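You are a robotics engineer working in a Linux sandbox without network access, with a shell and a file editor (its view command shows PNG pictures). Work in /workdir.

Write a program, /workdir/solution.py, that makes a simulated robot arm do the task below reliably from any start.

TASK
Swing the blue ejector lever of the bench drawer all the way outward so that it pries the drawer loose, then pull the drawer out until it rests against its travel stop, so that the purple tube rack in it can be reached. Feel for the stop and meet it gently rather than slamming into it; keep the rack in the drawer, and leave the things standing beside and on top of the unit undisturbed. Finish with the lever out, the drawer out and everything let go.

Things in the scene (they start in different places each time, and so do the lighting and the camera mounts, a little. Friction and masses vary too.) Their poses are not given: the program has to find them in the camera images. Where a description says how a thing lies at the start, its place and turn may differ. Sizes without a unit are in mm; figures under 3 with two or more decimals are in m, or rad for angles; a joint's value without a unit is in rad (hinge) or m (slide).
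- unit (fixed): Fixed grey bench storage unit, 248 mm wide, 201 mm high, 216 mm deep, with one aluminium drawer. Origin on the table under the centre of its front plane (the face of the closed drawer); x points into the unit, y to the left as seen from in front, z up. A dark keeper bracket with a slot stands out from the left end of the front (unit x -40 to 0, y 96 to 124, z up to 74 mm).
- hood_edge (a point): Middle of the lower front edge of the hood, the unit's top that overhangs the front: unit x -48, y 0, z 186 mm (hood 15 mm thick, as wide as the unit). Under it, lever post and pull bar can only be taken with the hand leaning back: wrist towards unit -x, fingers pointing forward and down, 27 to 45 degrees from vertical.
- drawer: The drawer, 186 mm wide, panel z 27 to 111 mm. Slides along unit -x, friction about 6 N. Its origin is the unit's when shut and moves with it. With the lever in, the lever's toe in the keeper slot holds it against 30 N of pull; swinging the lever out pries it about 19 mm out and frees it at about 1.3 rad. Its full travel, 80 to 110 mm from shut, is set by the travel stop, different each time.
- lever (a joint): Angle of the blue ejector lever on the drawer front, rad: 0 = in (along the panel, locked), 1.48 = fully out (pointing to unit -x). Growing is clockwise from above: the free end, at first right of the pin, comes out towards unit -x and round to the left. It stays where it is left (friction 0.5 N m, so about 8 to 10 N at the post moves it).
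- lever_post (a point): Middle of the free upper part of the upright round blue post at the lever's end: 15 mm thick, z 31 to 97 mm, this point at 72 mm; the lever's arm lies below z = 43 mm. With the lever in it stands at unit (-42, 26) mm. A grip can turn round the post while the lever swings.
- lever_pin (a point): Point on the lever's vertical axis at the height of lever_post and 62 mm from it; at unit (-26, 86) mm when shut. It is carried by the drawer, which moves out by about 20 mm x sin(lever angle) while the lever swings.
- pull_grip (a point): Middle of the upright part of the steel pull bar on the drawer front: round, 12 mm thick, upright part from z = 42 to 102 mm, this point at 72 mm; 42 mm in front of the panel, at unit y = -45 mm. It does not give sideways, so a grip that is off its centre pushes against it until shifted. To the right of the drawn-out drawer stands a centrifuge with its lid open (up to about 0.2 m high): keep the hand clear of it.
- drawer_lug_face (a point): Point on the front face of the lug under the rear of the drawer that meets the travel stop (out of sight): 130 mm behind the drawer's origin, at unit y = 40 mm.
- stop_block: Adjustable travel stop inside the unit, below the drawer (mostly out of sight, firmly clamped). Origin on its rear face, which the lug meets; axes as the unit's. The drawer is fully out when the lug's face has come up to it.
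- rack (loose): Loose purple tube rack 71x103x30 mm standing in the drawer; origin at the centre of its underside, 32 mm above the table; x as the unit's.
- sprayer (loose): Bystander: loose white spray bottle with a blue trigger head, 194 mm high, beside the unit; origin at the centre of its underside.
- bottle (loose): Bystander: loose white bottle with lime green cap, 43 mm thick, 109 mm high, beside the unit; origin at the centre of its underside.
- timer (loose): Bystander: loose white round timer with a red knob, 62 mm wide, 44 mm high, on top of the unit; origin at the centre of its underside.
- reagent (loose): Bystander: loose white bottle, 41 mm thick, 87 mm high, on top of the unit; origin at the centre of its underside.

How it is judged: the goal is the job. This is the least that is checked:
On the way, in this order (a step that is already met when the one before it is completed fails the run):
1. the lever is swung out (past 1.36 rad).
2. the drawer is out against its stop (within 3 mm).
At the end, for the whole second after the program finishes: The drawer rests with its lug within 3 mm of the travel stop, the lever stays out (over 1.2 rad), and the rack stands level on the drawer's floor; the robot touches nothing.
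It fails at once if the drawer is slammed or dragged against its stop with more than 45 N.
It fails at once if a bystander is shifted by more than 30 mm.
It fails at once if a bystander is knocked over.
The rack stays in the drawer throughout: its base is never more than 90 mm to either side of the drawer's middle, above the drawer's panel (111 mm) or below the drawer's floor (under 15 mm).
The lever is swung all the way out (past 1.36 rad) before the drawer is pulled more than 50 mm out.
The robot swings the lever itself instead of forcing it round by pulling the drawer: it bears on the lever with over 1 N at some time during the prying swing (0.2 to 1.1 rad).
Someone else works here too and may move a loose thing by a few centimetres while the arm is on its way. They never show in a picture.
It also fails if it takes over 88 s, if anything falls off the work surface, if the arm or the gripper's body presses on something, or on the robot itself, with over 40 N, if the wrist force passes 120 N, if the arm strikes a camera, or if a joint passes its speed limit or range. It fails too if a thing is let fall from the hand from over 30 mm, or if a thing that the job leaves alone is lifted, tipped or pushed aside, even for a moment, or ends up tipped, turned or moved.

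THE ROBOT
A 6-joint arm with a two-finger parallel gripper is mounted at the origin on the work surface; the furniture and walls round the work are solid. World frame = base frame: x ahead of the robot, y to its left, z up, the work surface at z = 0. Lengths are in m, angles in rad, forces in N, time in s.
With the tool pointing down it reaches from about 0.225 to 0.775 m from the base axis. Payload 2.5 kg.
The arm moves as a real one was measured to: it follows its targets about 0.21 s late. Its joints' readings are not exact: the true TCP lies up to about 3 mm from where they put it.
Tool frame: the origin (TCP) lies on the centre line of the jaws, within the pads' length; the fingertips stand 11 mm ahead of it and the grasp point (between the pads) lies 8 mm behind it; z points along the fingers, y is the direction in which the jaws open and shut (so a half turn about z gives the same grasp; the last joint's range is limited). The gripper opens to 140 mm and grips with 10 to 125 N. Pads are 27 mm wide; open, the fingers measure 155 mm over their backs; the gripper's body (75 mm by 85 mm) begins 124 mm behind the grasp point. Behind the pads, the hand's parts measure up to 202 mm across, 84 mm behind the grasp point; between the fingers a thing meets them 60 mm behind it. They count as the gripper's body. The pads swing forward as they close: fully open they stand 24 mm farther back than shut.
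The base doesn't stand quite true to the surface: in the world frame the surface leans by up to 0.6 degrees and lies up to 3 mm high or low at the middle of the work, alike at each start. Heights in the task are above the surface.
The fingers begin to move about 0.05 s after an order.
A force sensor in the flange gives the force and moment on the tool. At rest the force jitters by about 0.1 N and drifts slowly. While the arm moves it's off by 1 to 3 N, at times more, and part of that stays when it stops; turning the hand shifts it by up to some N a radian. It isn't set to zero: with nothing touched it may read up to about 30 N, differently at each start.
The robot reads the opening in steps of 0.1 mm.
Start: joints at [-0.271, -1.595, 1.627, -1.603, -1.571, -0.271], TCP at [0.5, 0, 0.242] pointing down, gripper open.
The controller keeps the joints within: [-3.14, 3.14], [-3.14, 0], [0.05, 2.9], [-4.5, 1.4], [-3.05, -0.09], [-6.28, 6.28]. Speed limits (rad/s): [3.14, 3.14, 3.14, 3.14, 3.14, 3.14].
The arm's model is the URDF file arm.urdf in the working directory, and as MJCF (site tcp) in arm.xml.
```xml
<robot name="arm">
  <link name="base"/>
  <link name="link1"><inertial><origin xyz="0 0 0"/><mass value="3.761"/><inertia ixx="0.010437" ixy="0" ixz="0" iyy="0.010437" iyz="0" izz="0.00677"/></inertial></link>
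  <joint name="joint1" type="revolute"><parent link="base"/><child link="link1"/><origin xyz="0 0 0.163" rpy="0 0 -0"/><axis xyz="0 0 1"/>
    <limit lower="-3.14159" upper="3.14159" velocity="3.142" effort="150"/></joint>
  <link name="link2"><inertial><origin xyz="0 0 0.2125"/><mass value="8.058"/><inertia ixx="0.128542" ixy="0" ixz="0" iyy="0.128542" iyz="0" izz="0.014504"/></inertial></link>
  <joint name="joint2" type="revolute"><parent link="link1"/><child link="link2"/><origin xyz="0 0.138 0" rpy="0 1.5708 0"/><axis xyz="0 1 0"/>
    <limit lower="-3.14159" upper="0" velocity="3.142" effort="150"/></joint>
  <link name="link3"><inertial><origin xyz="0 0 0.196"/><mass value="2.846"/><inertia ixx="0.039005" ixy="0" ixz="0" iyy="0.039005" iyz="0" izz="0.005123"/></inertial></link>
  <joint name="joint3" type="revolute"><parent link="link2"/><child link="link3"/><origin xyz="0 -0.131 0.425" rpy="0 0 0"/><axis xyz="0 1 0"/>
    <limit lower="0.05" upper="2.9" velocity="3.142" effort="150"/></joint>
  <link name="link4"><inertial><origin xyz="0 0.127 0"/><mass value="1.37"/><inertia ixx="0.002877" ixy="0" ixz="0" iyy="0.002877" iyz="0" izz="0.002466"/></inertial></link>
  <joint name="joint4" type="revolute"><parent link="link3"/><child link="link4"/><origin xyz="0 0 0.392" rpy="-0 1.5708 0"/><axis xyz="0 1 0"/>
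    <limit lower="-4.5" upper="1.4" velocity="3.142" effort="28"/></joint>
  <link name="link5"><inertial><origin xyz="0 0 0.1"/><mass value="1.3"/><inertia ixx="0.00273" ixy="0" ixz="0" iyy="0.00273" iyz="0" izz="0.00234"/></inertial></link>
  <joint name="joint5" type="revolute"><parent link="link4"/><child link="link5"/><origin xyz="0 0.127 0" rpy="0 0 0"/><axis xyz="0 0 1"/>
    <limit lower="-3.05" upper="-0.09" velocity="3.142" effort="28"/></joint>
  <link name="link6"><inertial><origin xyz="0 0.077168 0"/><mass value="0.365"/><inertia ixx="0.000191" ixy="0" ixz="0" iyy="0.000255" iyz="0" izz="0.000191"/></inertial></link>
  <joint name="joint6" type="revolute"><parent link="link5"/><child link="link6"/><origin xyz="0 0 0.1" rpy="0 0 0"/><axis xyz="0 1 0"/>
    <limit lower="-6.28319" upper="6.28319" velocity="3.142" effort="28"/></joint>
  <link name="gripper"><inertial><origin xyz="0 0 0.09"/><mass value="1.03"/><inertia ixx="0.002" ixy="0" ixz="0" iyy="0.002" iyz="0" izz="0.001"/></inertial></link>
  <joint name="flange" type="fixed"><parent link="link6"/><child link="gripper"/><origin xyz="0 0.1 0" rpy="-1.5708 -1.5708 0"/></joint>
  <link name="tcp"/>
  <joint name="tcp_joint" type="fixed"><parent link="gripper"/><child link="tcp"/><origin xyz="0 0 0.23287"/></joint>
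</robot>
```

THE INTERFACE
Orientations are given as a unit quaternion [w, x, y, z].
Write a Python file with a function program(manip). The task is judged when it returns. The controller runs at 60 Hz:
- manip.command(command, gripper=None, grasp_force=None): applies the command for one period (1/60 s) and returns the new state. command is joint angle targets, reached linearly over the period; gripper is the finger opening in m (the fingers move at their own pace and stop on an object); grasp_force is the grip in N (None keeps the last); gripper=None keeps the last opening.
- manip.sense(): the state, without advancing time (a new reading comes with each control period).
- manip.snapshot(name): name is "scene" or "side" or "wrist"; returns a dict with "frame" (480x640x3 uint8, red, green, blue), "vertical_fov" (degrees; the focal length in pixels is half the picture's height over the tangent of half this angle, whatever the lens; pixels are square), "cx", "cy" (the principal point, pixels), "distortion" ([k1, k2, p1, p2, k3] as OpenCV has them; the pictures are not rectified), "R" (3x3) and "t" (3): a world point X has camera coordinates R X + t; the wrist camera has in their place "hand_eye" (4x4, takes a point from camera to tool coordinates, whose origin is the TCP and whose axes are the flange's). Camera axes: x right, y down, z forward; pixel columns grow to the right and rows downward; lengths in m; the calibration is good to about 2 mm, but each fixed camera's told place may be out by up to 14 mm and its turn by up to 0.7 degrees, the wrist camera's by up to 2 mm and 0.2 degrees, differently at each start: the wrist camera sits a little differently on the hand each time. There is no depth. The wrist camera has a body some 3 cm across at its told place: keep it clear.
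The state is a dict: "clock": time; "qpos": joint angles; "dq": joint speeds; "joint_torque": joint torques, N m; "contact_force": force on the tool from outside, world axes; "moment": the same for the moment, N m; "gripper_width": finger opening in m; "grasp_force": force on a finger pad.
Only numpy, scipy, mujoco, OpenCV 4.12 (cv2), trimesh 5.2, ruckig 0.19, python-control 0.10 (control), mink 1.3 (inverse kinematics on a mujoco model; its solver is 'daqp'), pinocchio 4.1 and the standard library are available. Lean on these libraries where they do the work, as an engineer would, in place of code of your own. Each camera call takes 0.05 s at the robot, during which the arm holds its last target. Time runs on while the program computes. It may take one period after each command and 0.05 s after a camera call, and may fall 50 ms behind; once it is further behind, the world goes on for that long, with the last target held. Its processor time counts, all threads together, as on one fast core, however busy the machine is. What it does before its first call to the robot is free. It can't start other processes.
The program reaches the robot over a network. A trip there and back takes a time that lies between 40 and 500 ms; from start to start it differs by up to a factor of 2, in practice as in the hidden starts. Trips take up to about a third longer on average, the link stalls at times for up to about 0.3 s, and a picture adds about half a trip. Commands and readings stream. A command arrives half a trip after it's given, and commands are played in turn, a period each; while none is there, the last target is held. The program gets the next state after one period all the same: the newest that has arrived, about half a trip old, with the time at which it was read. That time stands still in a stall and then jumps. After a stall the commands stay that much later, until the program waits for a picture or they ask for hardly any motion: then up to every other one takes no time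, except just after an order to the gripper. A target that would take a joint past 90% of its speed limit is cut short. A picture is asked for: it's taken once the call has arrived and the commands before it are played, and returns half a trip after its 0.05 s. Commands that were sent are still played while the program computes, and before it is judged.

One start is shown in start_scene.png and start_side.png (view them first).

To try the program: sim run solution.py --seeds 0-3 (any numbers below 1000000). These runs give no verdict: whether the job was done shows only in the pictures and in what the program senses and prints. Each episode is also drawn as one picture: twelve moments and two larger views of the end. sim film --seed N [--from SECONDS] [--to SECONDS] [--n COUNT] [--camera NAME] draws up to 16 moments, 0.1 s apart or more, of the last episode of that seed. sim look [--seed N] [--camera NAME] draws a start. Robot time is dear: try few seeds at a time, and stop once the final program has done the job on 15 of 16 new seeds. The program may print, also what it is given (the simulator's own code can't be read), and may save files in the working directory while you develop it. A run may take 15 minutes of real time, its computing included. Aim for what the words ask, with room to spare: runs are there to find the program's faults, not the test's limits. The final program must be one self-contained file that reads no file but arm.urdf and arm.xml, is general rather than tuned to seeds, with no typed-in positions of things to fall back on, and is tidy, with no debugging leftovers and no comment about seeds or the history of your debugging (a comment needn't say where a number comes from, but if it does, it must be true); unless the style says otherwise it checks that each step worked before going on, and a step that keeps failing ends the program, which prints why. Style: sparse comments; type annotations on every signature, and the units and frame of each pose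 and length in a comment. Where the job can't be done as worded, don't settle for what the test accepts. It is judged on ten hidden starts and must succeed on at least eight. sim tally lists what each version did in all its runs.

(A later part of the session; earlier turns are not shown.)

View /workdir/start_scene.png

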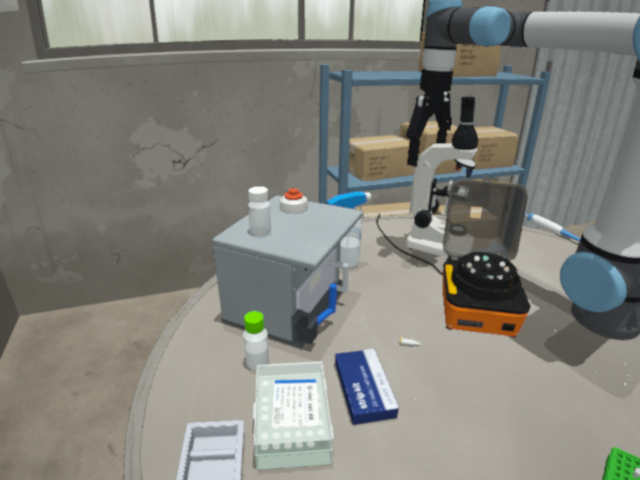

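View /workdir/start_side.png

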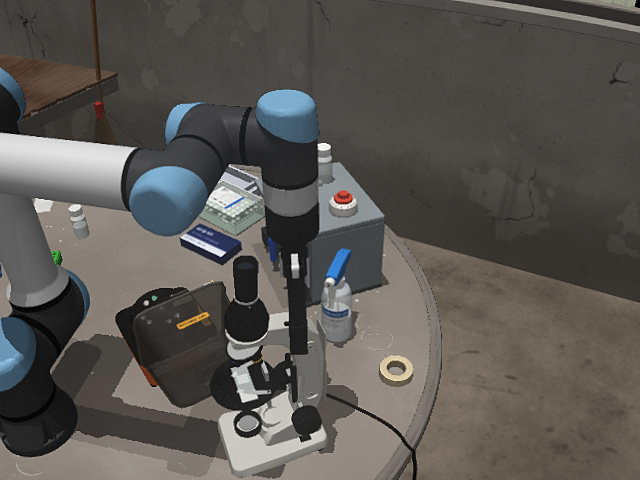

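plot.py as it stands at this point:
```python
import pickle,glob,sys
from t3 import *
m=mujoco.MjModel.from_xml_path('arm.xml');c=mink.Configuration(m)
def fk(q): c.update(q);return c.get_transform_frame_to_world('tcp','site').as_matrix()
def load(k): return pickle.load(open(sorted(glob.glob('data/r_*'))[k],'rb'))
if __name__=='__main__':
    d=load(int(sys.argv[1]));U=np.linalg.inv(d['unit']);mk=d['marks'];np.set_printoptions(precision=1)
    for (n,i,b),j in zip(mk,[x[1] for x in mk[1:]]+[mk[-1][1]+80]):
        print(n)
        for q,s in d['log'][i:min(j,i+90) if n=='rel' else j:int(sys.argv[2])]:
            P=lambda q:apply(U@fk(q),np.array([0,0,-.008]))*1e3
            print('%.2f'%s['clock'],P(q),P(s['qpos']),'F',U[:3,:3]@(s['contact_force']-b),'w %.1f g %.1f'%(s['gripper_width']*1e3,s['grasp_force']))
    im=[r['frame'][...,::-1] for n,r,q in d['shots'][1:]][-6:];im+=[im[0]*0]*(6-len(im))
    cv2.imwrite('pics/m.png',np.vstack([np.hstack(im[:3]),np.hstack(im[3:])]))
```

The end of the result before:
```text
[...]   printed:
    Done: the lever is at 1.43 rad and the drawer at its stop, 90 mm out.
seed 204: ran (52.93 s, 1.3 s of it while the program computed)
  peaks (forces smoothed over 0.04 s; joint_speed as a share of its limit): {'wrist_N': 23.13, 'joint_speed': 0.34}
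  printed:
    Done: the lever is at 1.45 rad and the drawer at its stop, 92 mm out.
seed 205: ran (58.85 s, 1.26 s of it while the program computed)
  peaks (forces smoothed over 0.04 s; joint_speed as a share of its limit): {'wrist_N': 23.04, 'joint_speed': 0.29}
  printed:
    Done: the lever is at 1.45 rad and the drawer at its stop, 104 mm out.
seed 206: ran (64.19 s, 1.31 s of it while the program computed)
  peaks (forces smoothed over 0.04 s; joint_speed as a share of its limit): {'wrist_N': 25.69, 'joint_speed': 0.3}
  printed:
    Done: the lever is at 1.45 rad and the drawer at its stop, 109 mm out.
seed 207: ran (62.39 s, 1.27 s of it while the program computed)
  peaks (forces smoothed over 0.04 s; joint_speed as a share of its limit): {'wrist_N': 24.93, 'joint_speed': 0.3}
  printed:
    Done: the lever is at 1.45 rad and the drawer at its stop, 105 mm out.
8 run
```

```bash
cd /workdir; sim run solution.py --seeds 208-215 | grep -v drawn; python - <<'E'
import cv2,glob,numpy as np
for name,seeds in (('a',range(200,208)),('b',range(208,216))):
    T=[]
    for s in seeds:
        im=cv2.imread(glob.glob(f'pics/film_*_{s}.png')[0])
        T.append(np.hstack([np.vstack([im[:225,:300],im[450:675,900:]]),im[675:,:600]]))
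    cv2.imwrite(f'pics/{name}.png',np.vstack([np.hstack(T[i:i+2]) for i in range(0,8,2)]))
E
sim tally
```

View /workdir/pics/a.png

View /workdir/pics/b.png

```text
seed 208: ran (62.83 s, 1.31 s of it while the program computed)
  peaks (forces smoothed over 0.04 s; joint_speed as a share of its limit): {'wrist_N': 23.92, 'joint_speed': 0.25}
  printed:
    Done: the lever is at 1.45 rad and the drawer at its stop, 109 mm out.
seed 209: ran (49.73 s, 1.26 s of it while the program computed)
  peaks (forces smoothed over 0.04 s; joint_speed as a share of its limit): {'wrist_N': 23.11, 'joint_speed': 0.31}
  printed:
    Done: the lever is at 1.45 rad and the drawer at its stop, 85 mm out.
seed 210: ran (50.05 s, 1.23 s of it while the program computed)
  peaks (forces smoothed over 0.04 s; joint_speed as a share of its limit): {'wrist_N': 26.5, 'joint_speed': 0.29}
  printed:
    Done: the lever is at 1.45 rad and the drawer at its stop, 82 mm out.
seed 211: ran (53.66 s, 1.82 s of it while the program computed)
  peaks (forces smoothed over 0.04 s; joint_speed as a share of its limit): {'wrist_N': 25.56, 'joint_speed': 0.36}
  printed:
    Done: the lever is at 1.45 rad and the drawer at its stop, 91 mm out.
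seed 212: ran (56.51 s, 1.2 s of it while the program computed)
  peaks (forces smoothed over 0.04 s; joint_speed as a share of its limit): {'wrist_N': 25.1, 'joint_speed': 0.26}
  printed:
    Done: the lever is at 1.44 rad and the drawer at its stop, 94 mm out.
seed 213: ran (55.09 s, 1.17 s of it while the program computed)
  peaks (forces smoothed over 0.04 s; joint_speed as a share of its limit): {'wrist_N': 24.75, 'joint_speed': 0.25}
  printed:
    Done: the lever is at 1.44 rad and the drawer at its stop, 92 mm out.
seed 214: ran (56.57 s, 1.18 s of it while the program computed)
  peaks (forces smoothed over 0.04 s; joint_speed as a share of its limit): {'wrist_N': 24.95, 'joint_speed': 0.27}
  printed:
    Done: the lever is at 1.45 rad and the drawer at its stop, 96 mm out.
seed 215: ran (53.33 s, 1.2 s of it while the program computed)
  peaks (forces smoothed over 0.04 s; joint_speed as a share of its limit): {'wrist_N': 23.23, 'joint_speed': 0.26}
  printed:
    Done: the lever is at 1.45 rad and the drawer at its stop, 92 mm out.
8 run
version 1, probe0.py: 1 runs, on seeds 0; peak wrist force 0 N, highest fall 0 mm, largest shift of a thing to be left alone 0 mm
version 2, probe1.py: 1 runs, on seeds 1; peak wrist force 1 N, highest fall 0 mm, largest shift of a thing to be left alone 0 mm
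version 3, try.py: 1 runs, on seeds 1; peak wrist force 68 N, highest fall 0 mm, largest shift of a thing to be left alone 0 mm
version 4, try.py: 1 runs, on seeds 4; peak wrist force 30 N, highest fall 0 mm, largest shift of a thing to be left alone 0 mm
version 5, try2.py: 1 runs, on seeds 2; peak wrist force 1 N, highest fall 0 mm, largest shift of a thing to be left alone 0 mm
version 6, try.py: 4 runs, on seeds 9-12; peak wrist force 38 N, highest fall 0 mm, largest shift of a thing to be left alone 0 mm
version 7, try.py: 4 runs, on seeds 9,13,19,22; peak wrist force 25 N, highest fall 0 mm, largest shift of a thing to be left alone 0 mm
version 8, solution.py: 4 runs, on seeds 100-103; peak wrist force 34 N, highest fall 0 mm, largest shift of a thing to be left alone 0 mm
version 9, try.py: 1 runs, on seeds 100; peak wrist force 34 N, highest fall 0 mm, largest shift of a thing to be left alone 0 mm
version 10, try.py: 3 runs, on seeds 22,27,100; peak wrist force 128 N, highest fall 0 mm, largest shift of a thing to be left alone 0 mm
version 11, try.py: 4 runs, on seeds 12,19,27,100; peak wrist force 26 N, highest fall 0 mm, largest shift of a thing to be left alone 0 mm
version 12, solution.py as it stands: 16 runs, on seeds 200-215; peak wrist force 26 N, highest fall 0 mm, largest shift of a thing to be left alone 0 mm
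```

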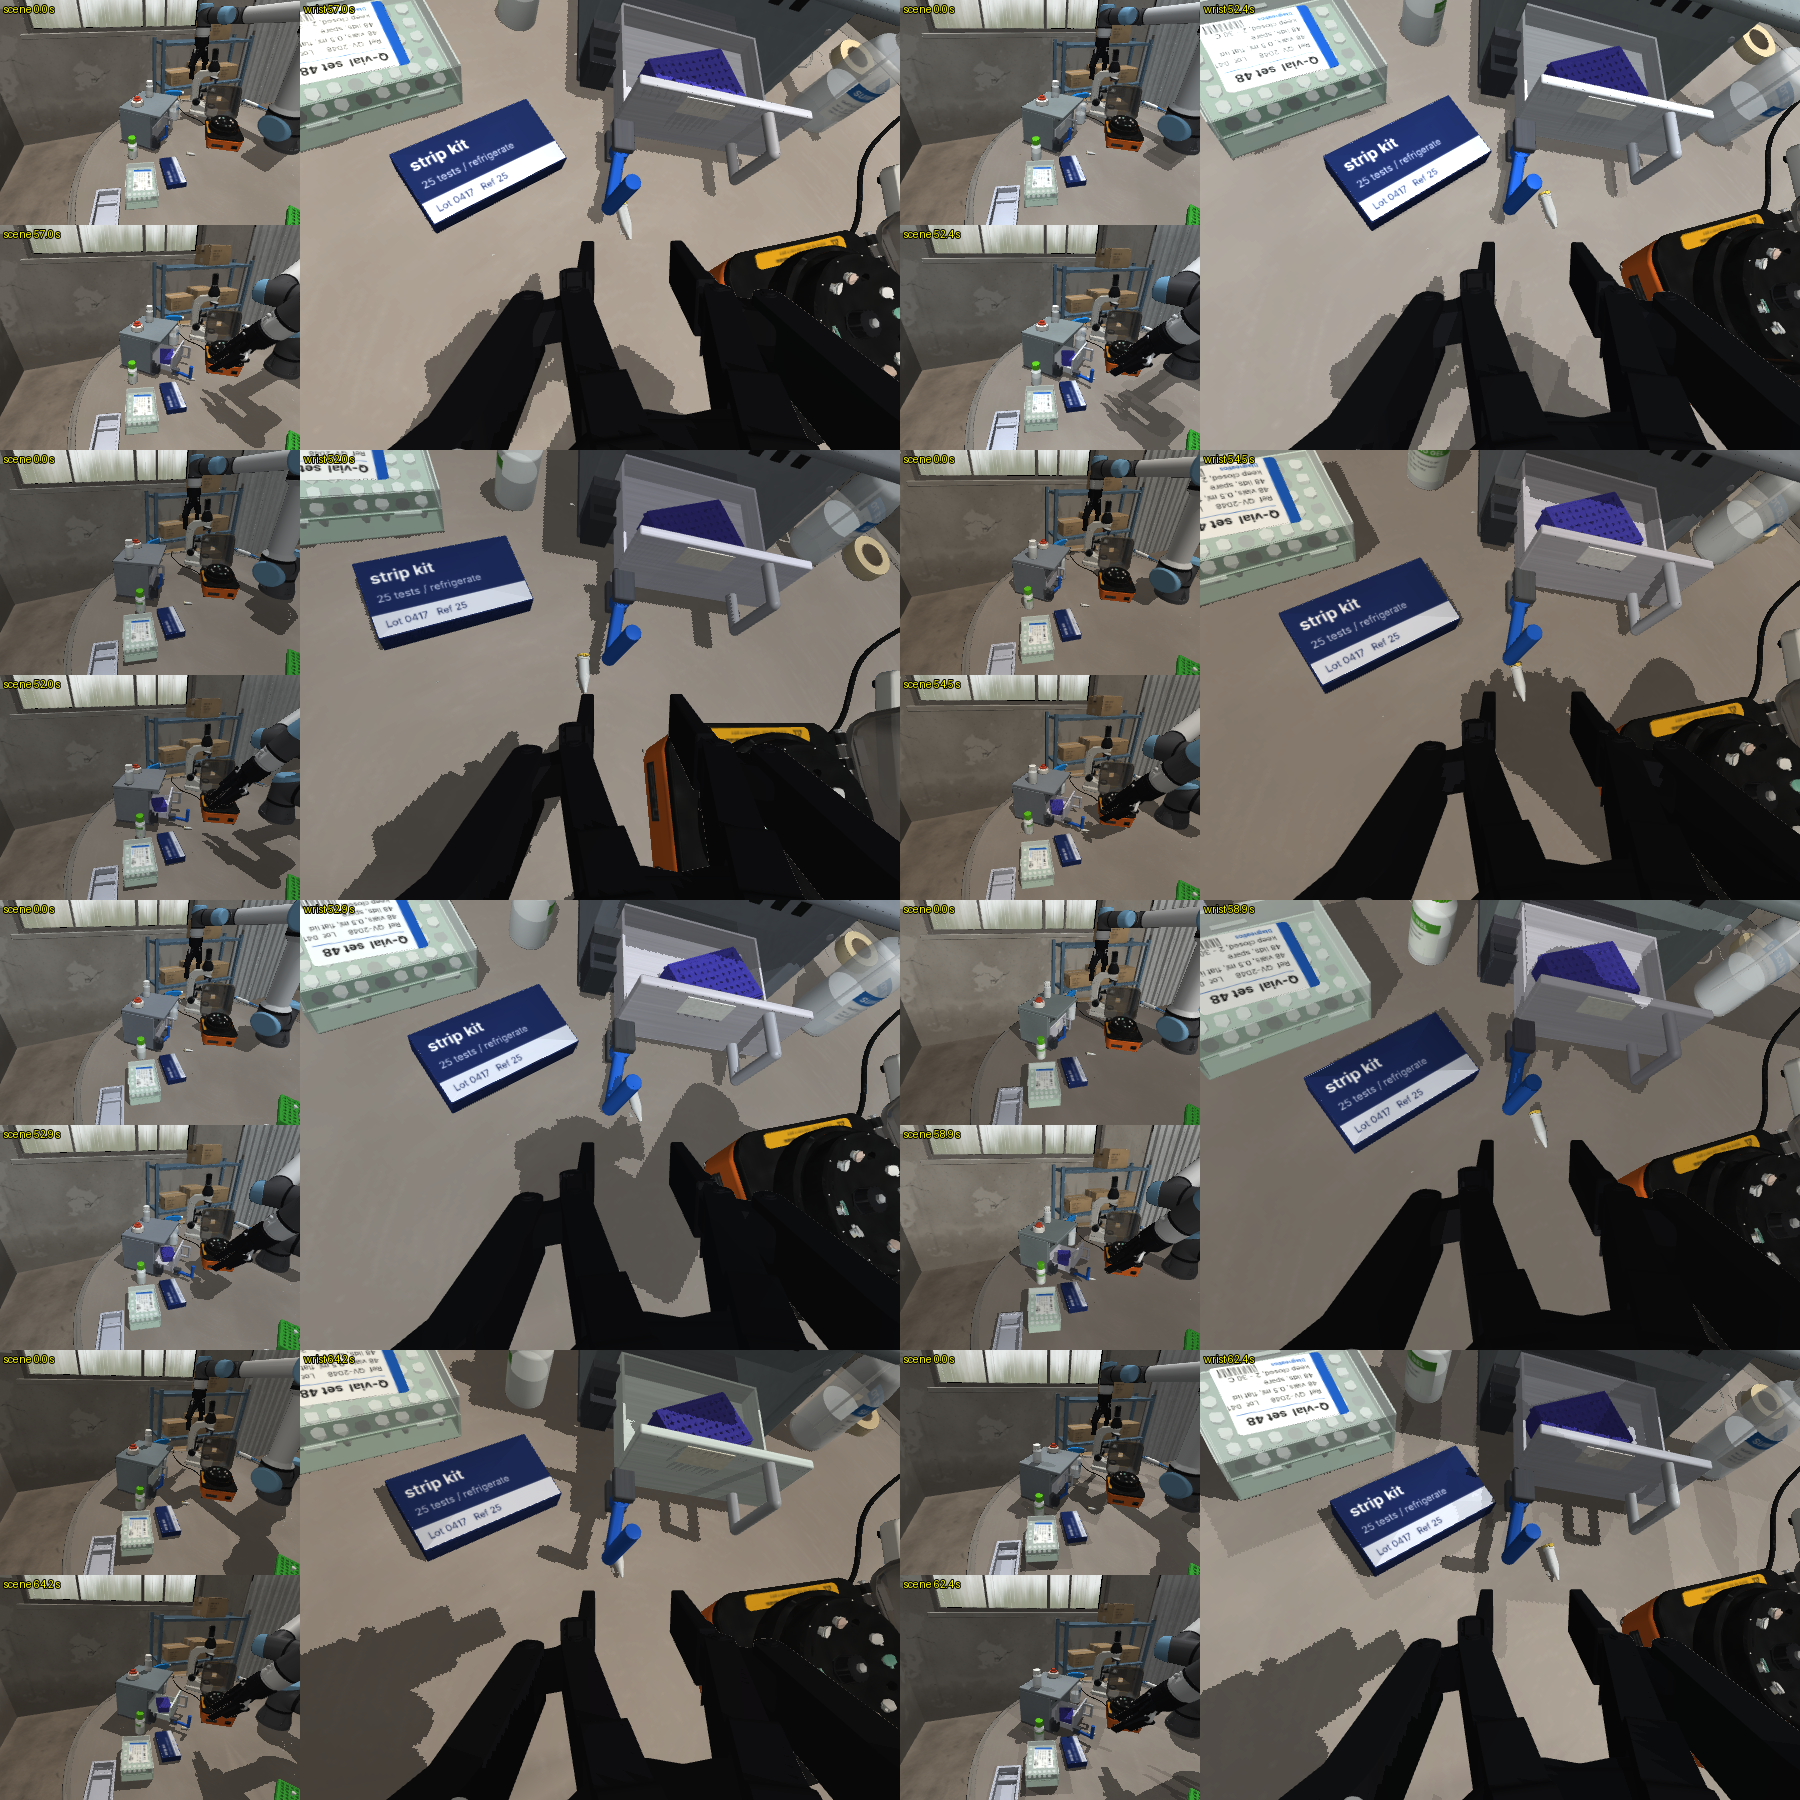

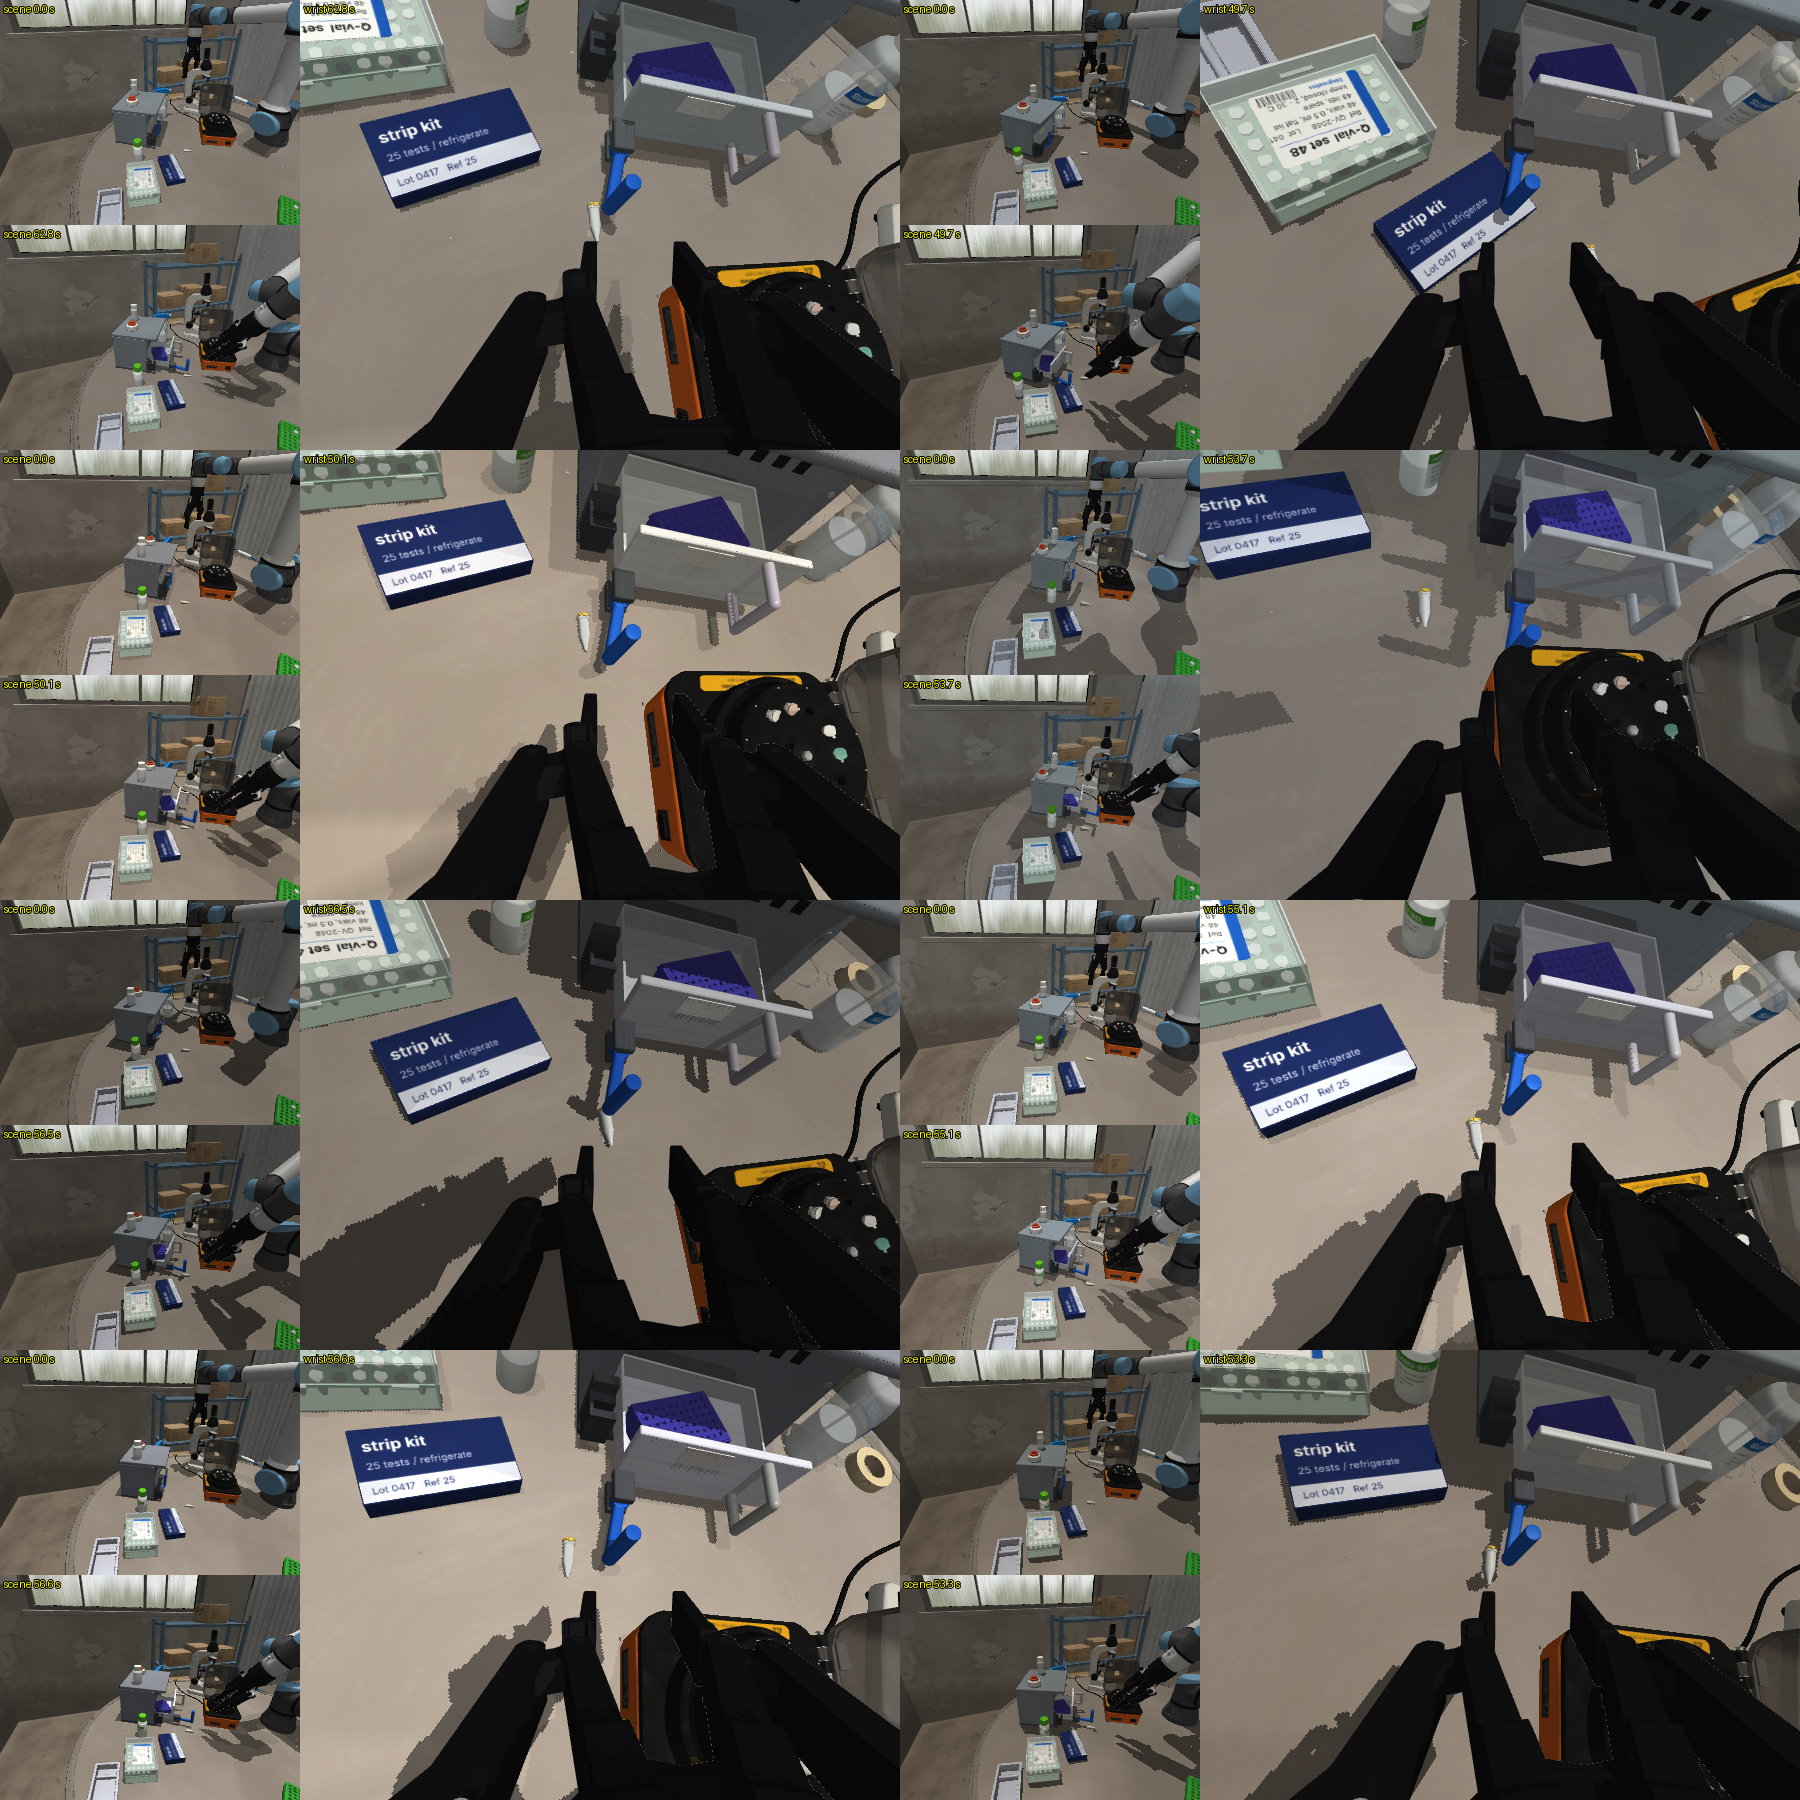

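```bash
cd /workdir; cat solution.py dev.py > try.py; sim run try.py --seeds 211 | tail -9; python - <<'E'
from plot import *
d=load(-1);n,r,q=d['shots'][-1];v=View(r,fk(q));u=d['unit'];a,t=read_lever(v,u,.05)
p=apply(u,post_at(1.48,t));c=apply(np.linalg.inv(placed([.232,.174,0],.52)),p);print(pr(u),t,p,'post surface to centrifuge box mm',1e3*(np.linalg.norm(np.maximum(np.abs(c[:2])-[.08,.086],0))-.0075),c)
cv2.imwrite('pics/w.png',cv2.resize((255*(r['frame'][100:300,240:480,::-1]/255)**.6).astype('uint8'),None,fx=4,fy=4,interpolation=cv2.INTER_CUBIC))
E
grep -n "mark\|seed\|print" solution.py
```

View /workdir/pics/w.png

```text
    read_lever [1.464  0.0203]
       take t 33.3 pos 0.0203 peak 10.4 w 12.3 drag 0.0 [0. 0. 0.]
       advance t 36.8 pos 0.0730 peak 9.1 w 12.3 drag 6.3 [ 0.   0.8 -0.8]
       feel_for_stop t 47.8 pos 0.0939 peak 25.9 w 12.1 drag 6.3 [ 0.   0.8 -1.3]
       let_go t 49.5 pos 0.0939 peak 26.2 w 32.0 drag 6.3 [ 0.   0.8 -1.3]
    read_lever [1.454  0.0912]
    Done: the lever is at 1.45 rad and the drawer at its stop, 91 mm out.
seed 211 drawn, picture: /workdir/pics/film_42_211.png
1 run
[ 0.4847  0.2612 -0.0043  0.4457] 0.09108000000000001 [0.2823 0.2714 0.0677] post surface to centrifuge box mm 4.534219946357131 [0.092  0.0596 0.0677]
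563:        print(f"Swinging the lever: {failure}.")
584:        print(f"Pulling the drawer: {failure}.")
609:    print(f"Done: the lever is at {angle:.2f} rad and the drawer at its stop, {travel * 1e3:.0f} mm out.")
616:        print(f"Stopped: {failure}.")
```

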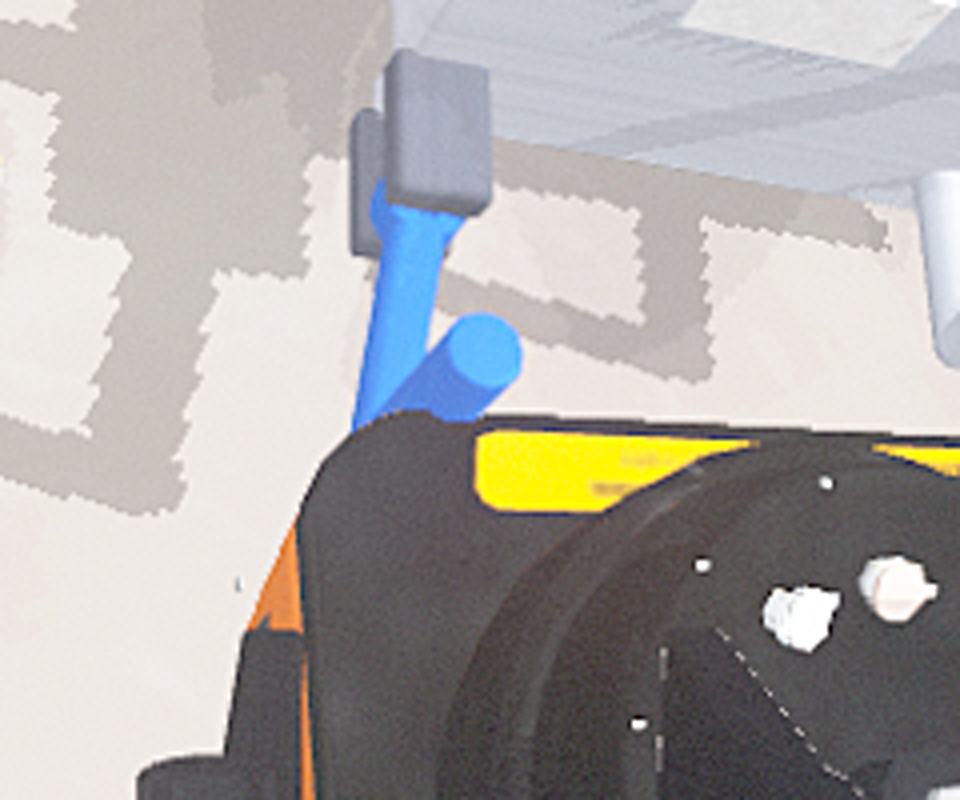

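```bash
cd /workdir; python - <<'E'
from plot import *
d=load(-1);n,r,q=d['shots'][-1];v=View(r,fk(q));u=d['unit'];Ui=np.linalg.inv(u)
px=lambda p:(np.array(p)+.5)/4-.5+[240,100]
for zt in (-.004,-.001):
  for zc in (.069,.073):
    a,b=[apply(Ui,v.point_at_height(px(p),zc)) for p in ((520,415),(940,435))];t=apply(Ui,v.point_at_height(px((485,350)),.097+zt))
    e=normalised((b-a)[:2]);print(zt,zc,'gap mm %.1f'%(1e3*(abs(e[0]*(t-a)[1]-e[1]*(t-a)[0])-.0075)))
E
rm -f try2.py; sim tally | tail -2
```

```text
-0.004 0.069 gap mm -5.6
-0.004 0.073 gap mm -3.9
-0.001 0.069 gap mm -6.9
-0.001 0.073 gap mm -5.3
version 12, solution.py as it stands: 16 runs, on seeds 200-215; peak wrist force 26 N, highest fall 0 mm, largest shift of a thing to be left alone 0 mm
version 13, try.py: 1 runs, on seeds 211; peak wrist force 26 N, highest fall 0 mm, largest shift of a thing to be left alone 0 mm
```

```bash
cd /workdir; cat solution.py > try2.py; cat >> try2.py <<'E'

def program(manip):
    arm=Arm(manip);unit,view=locate(arm)
    g=Guide(arm,unit,lambda p:post_at(p,PRY*np.sin(p)+POST_RADIUS*(p-.74))+POST_HOLD,0.,0.)
    g.take(.015,17);g.advance(1.48,.2);P=g.path(1.48)+g.offset
    g=Guide(arm,unit,lambda p:P+p*OUTWARD,0.,0.);g.advance(.04,.02)
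    g=Guide(arm,unit,lambda p:post_at(1.48-p,.0655)+POST_HOLD,0.,0.);g.advance(.85,.2);arm.hold(.6)
    g.let_go(OPENING);a,t=read_lever(arm.look(),unit,.05);print('folded',a,t)
    print(pull_drawer(arm,unit,t,11.))
E
sim run try2.py --seeds 211,22
```

```text
seed 211: ran (56.28 s, 1.63 s of it while the program computed)
  peaks (forces smoothed over 0.04 s; joint_speed as a share of its limit): {'wrist_N': 24.36, 'joint_speed': 0.35}
  printed:
    folded 0.638 0.055240000000000004
    (True, 0.6020000000000001, 0.09228066666666492)
seed 22: ran (56.88 s, 0.97 s of it while the program computed)
  peaks (forces smoothed over 0.04 s; joint_speed as a share of its limit): {'wrist_N': 22.29, 'joint_speed': 0.34}
  printed:
    folded 0.638 0.054740000000000004
    (True, 0.40800000000000003, 0.09611599999999793)
seed 22 drawn, picture: /workdir/pics/film_44_22.png
seed 211 drawn, picture: /workdir/pics/film_44_211.png
2 run
```

```bash
cd /workdir; python -c "
import cv2,numpy as np
cv2.imwrite('pics/w.png',np.vstack([cv2.resize((255*(cv2.imread(f'pics/film_44_{s}.png')[675:]/255)**.7).astype('uint8'),None,fx=1.5,fy=1.5) for s in (211,22)]))"
```

View /workdir/pics/w.png

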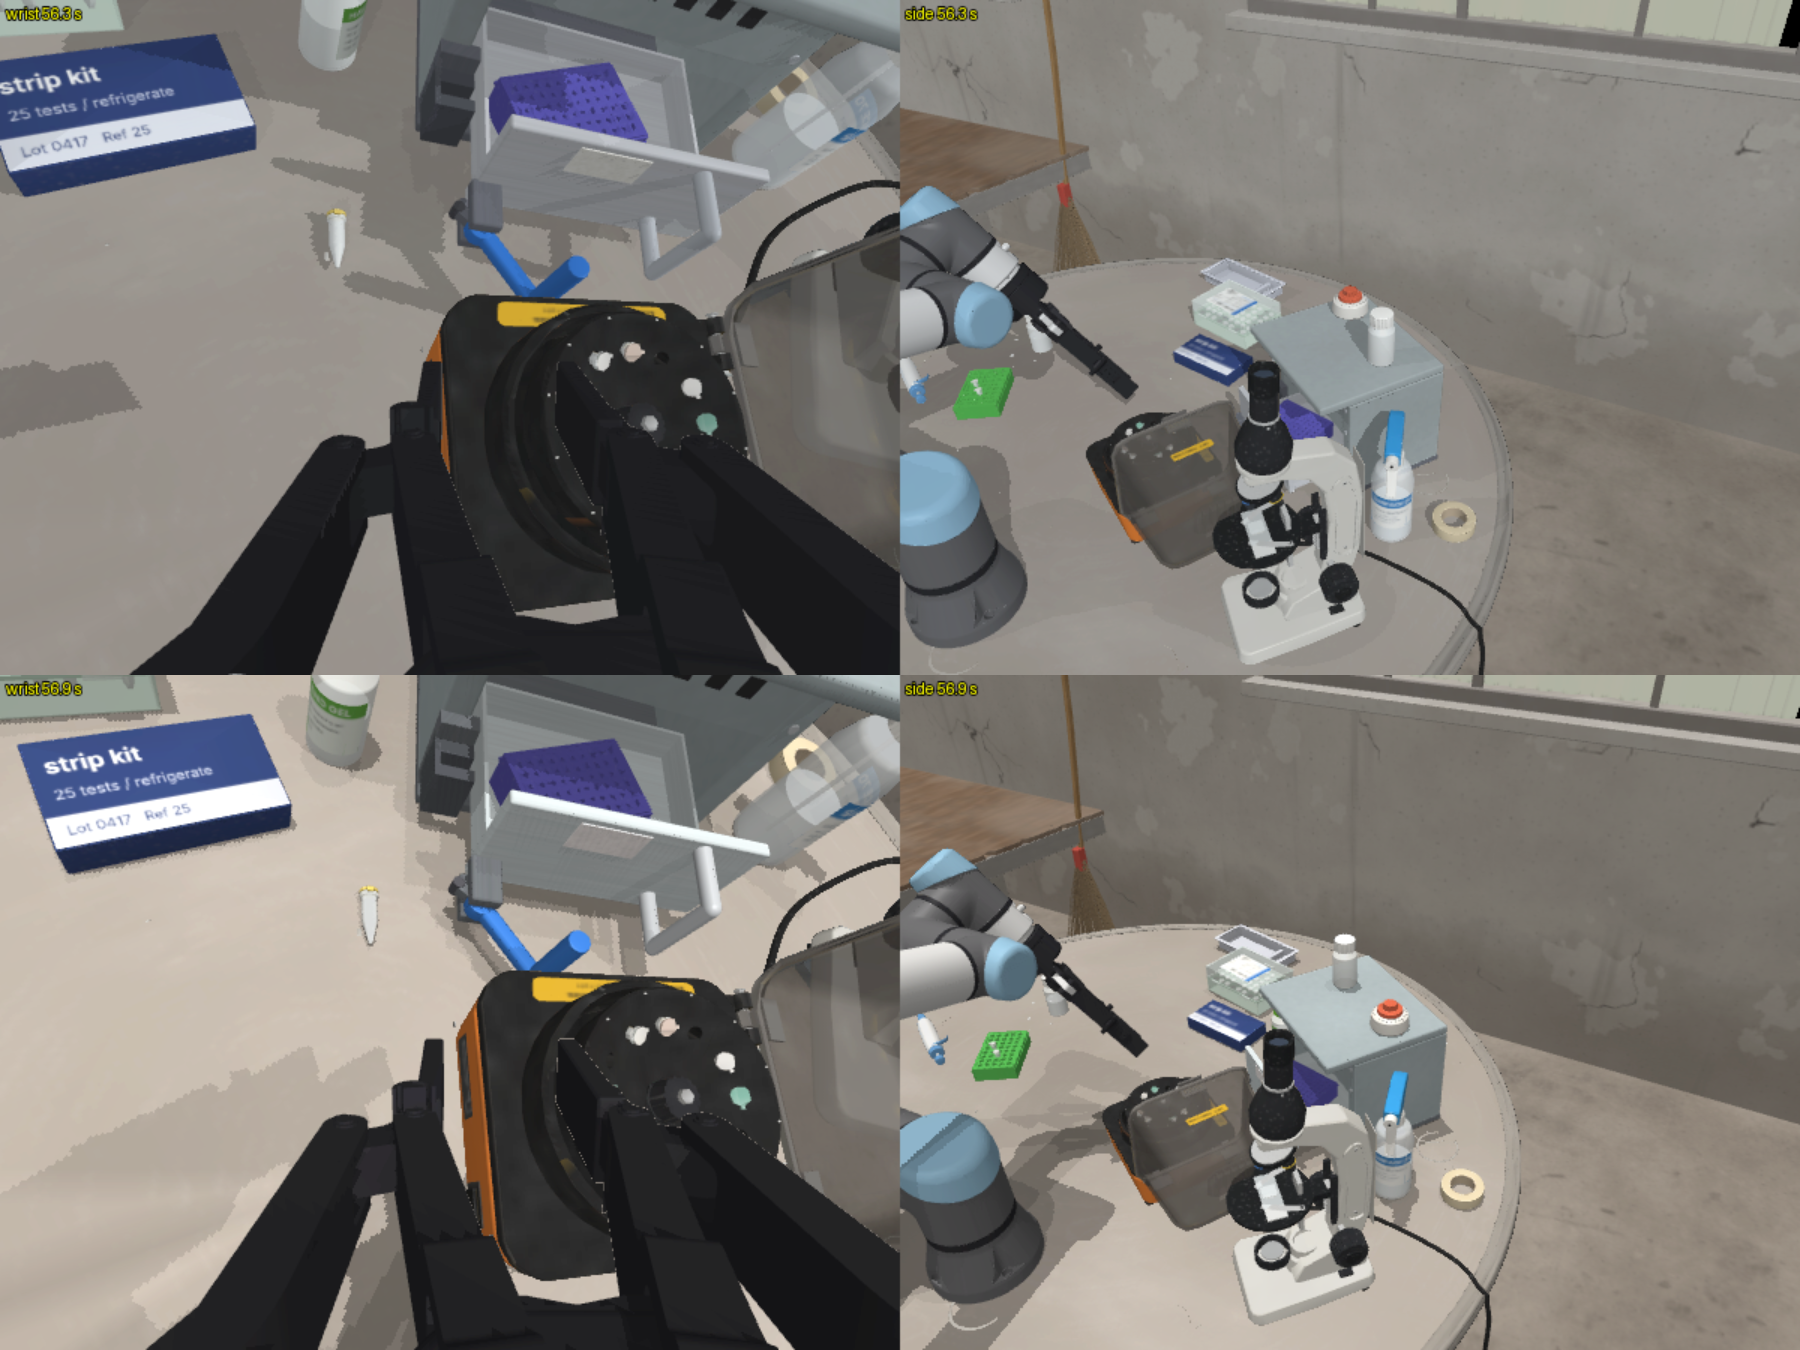

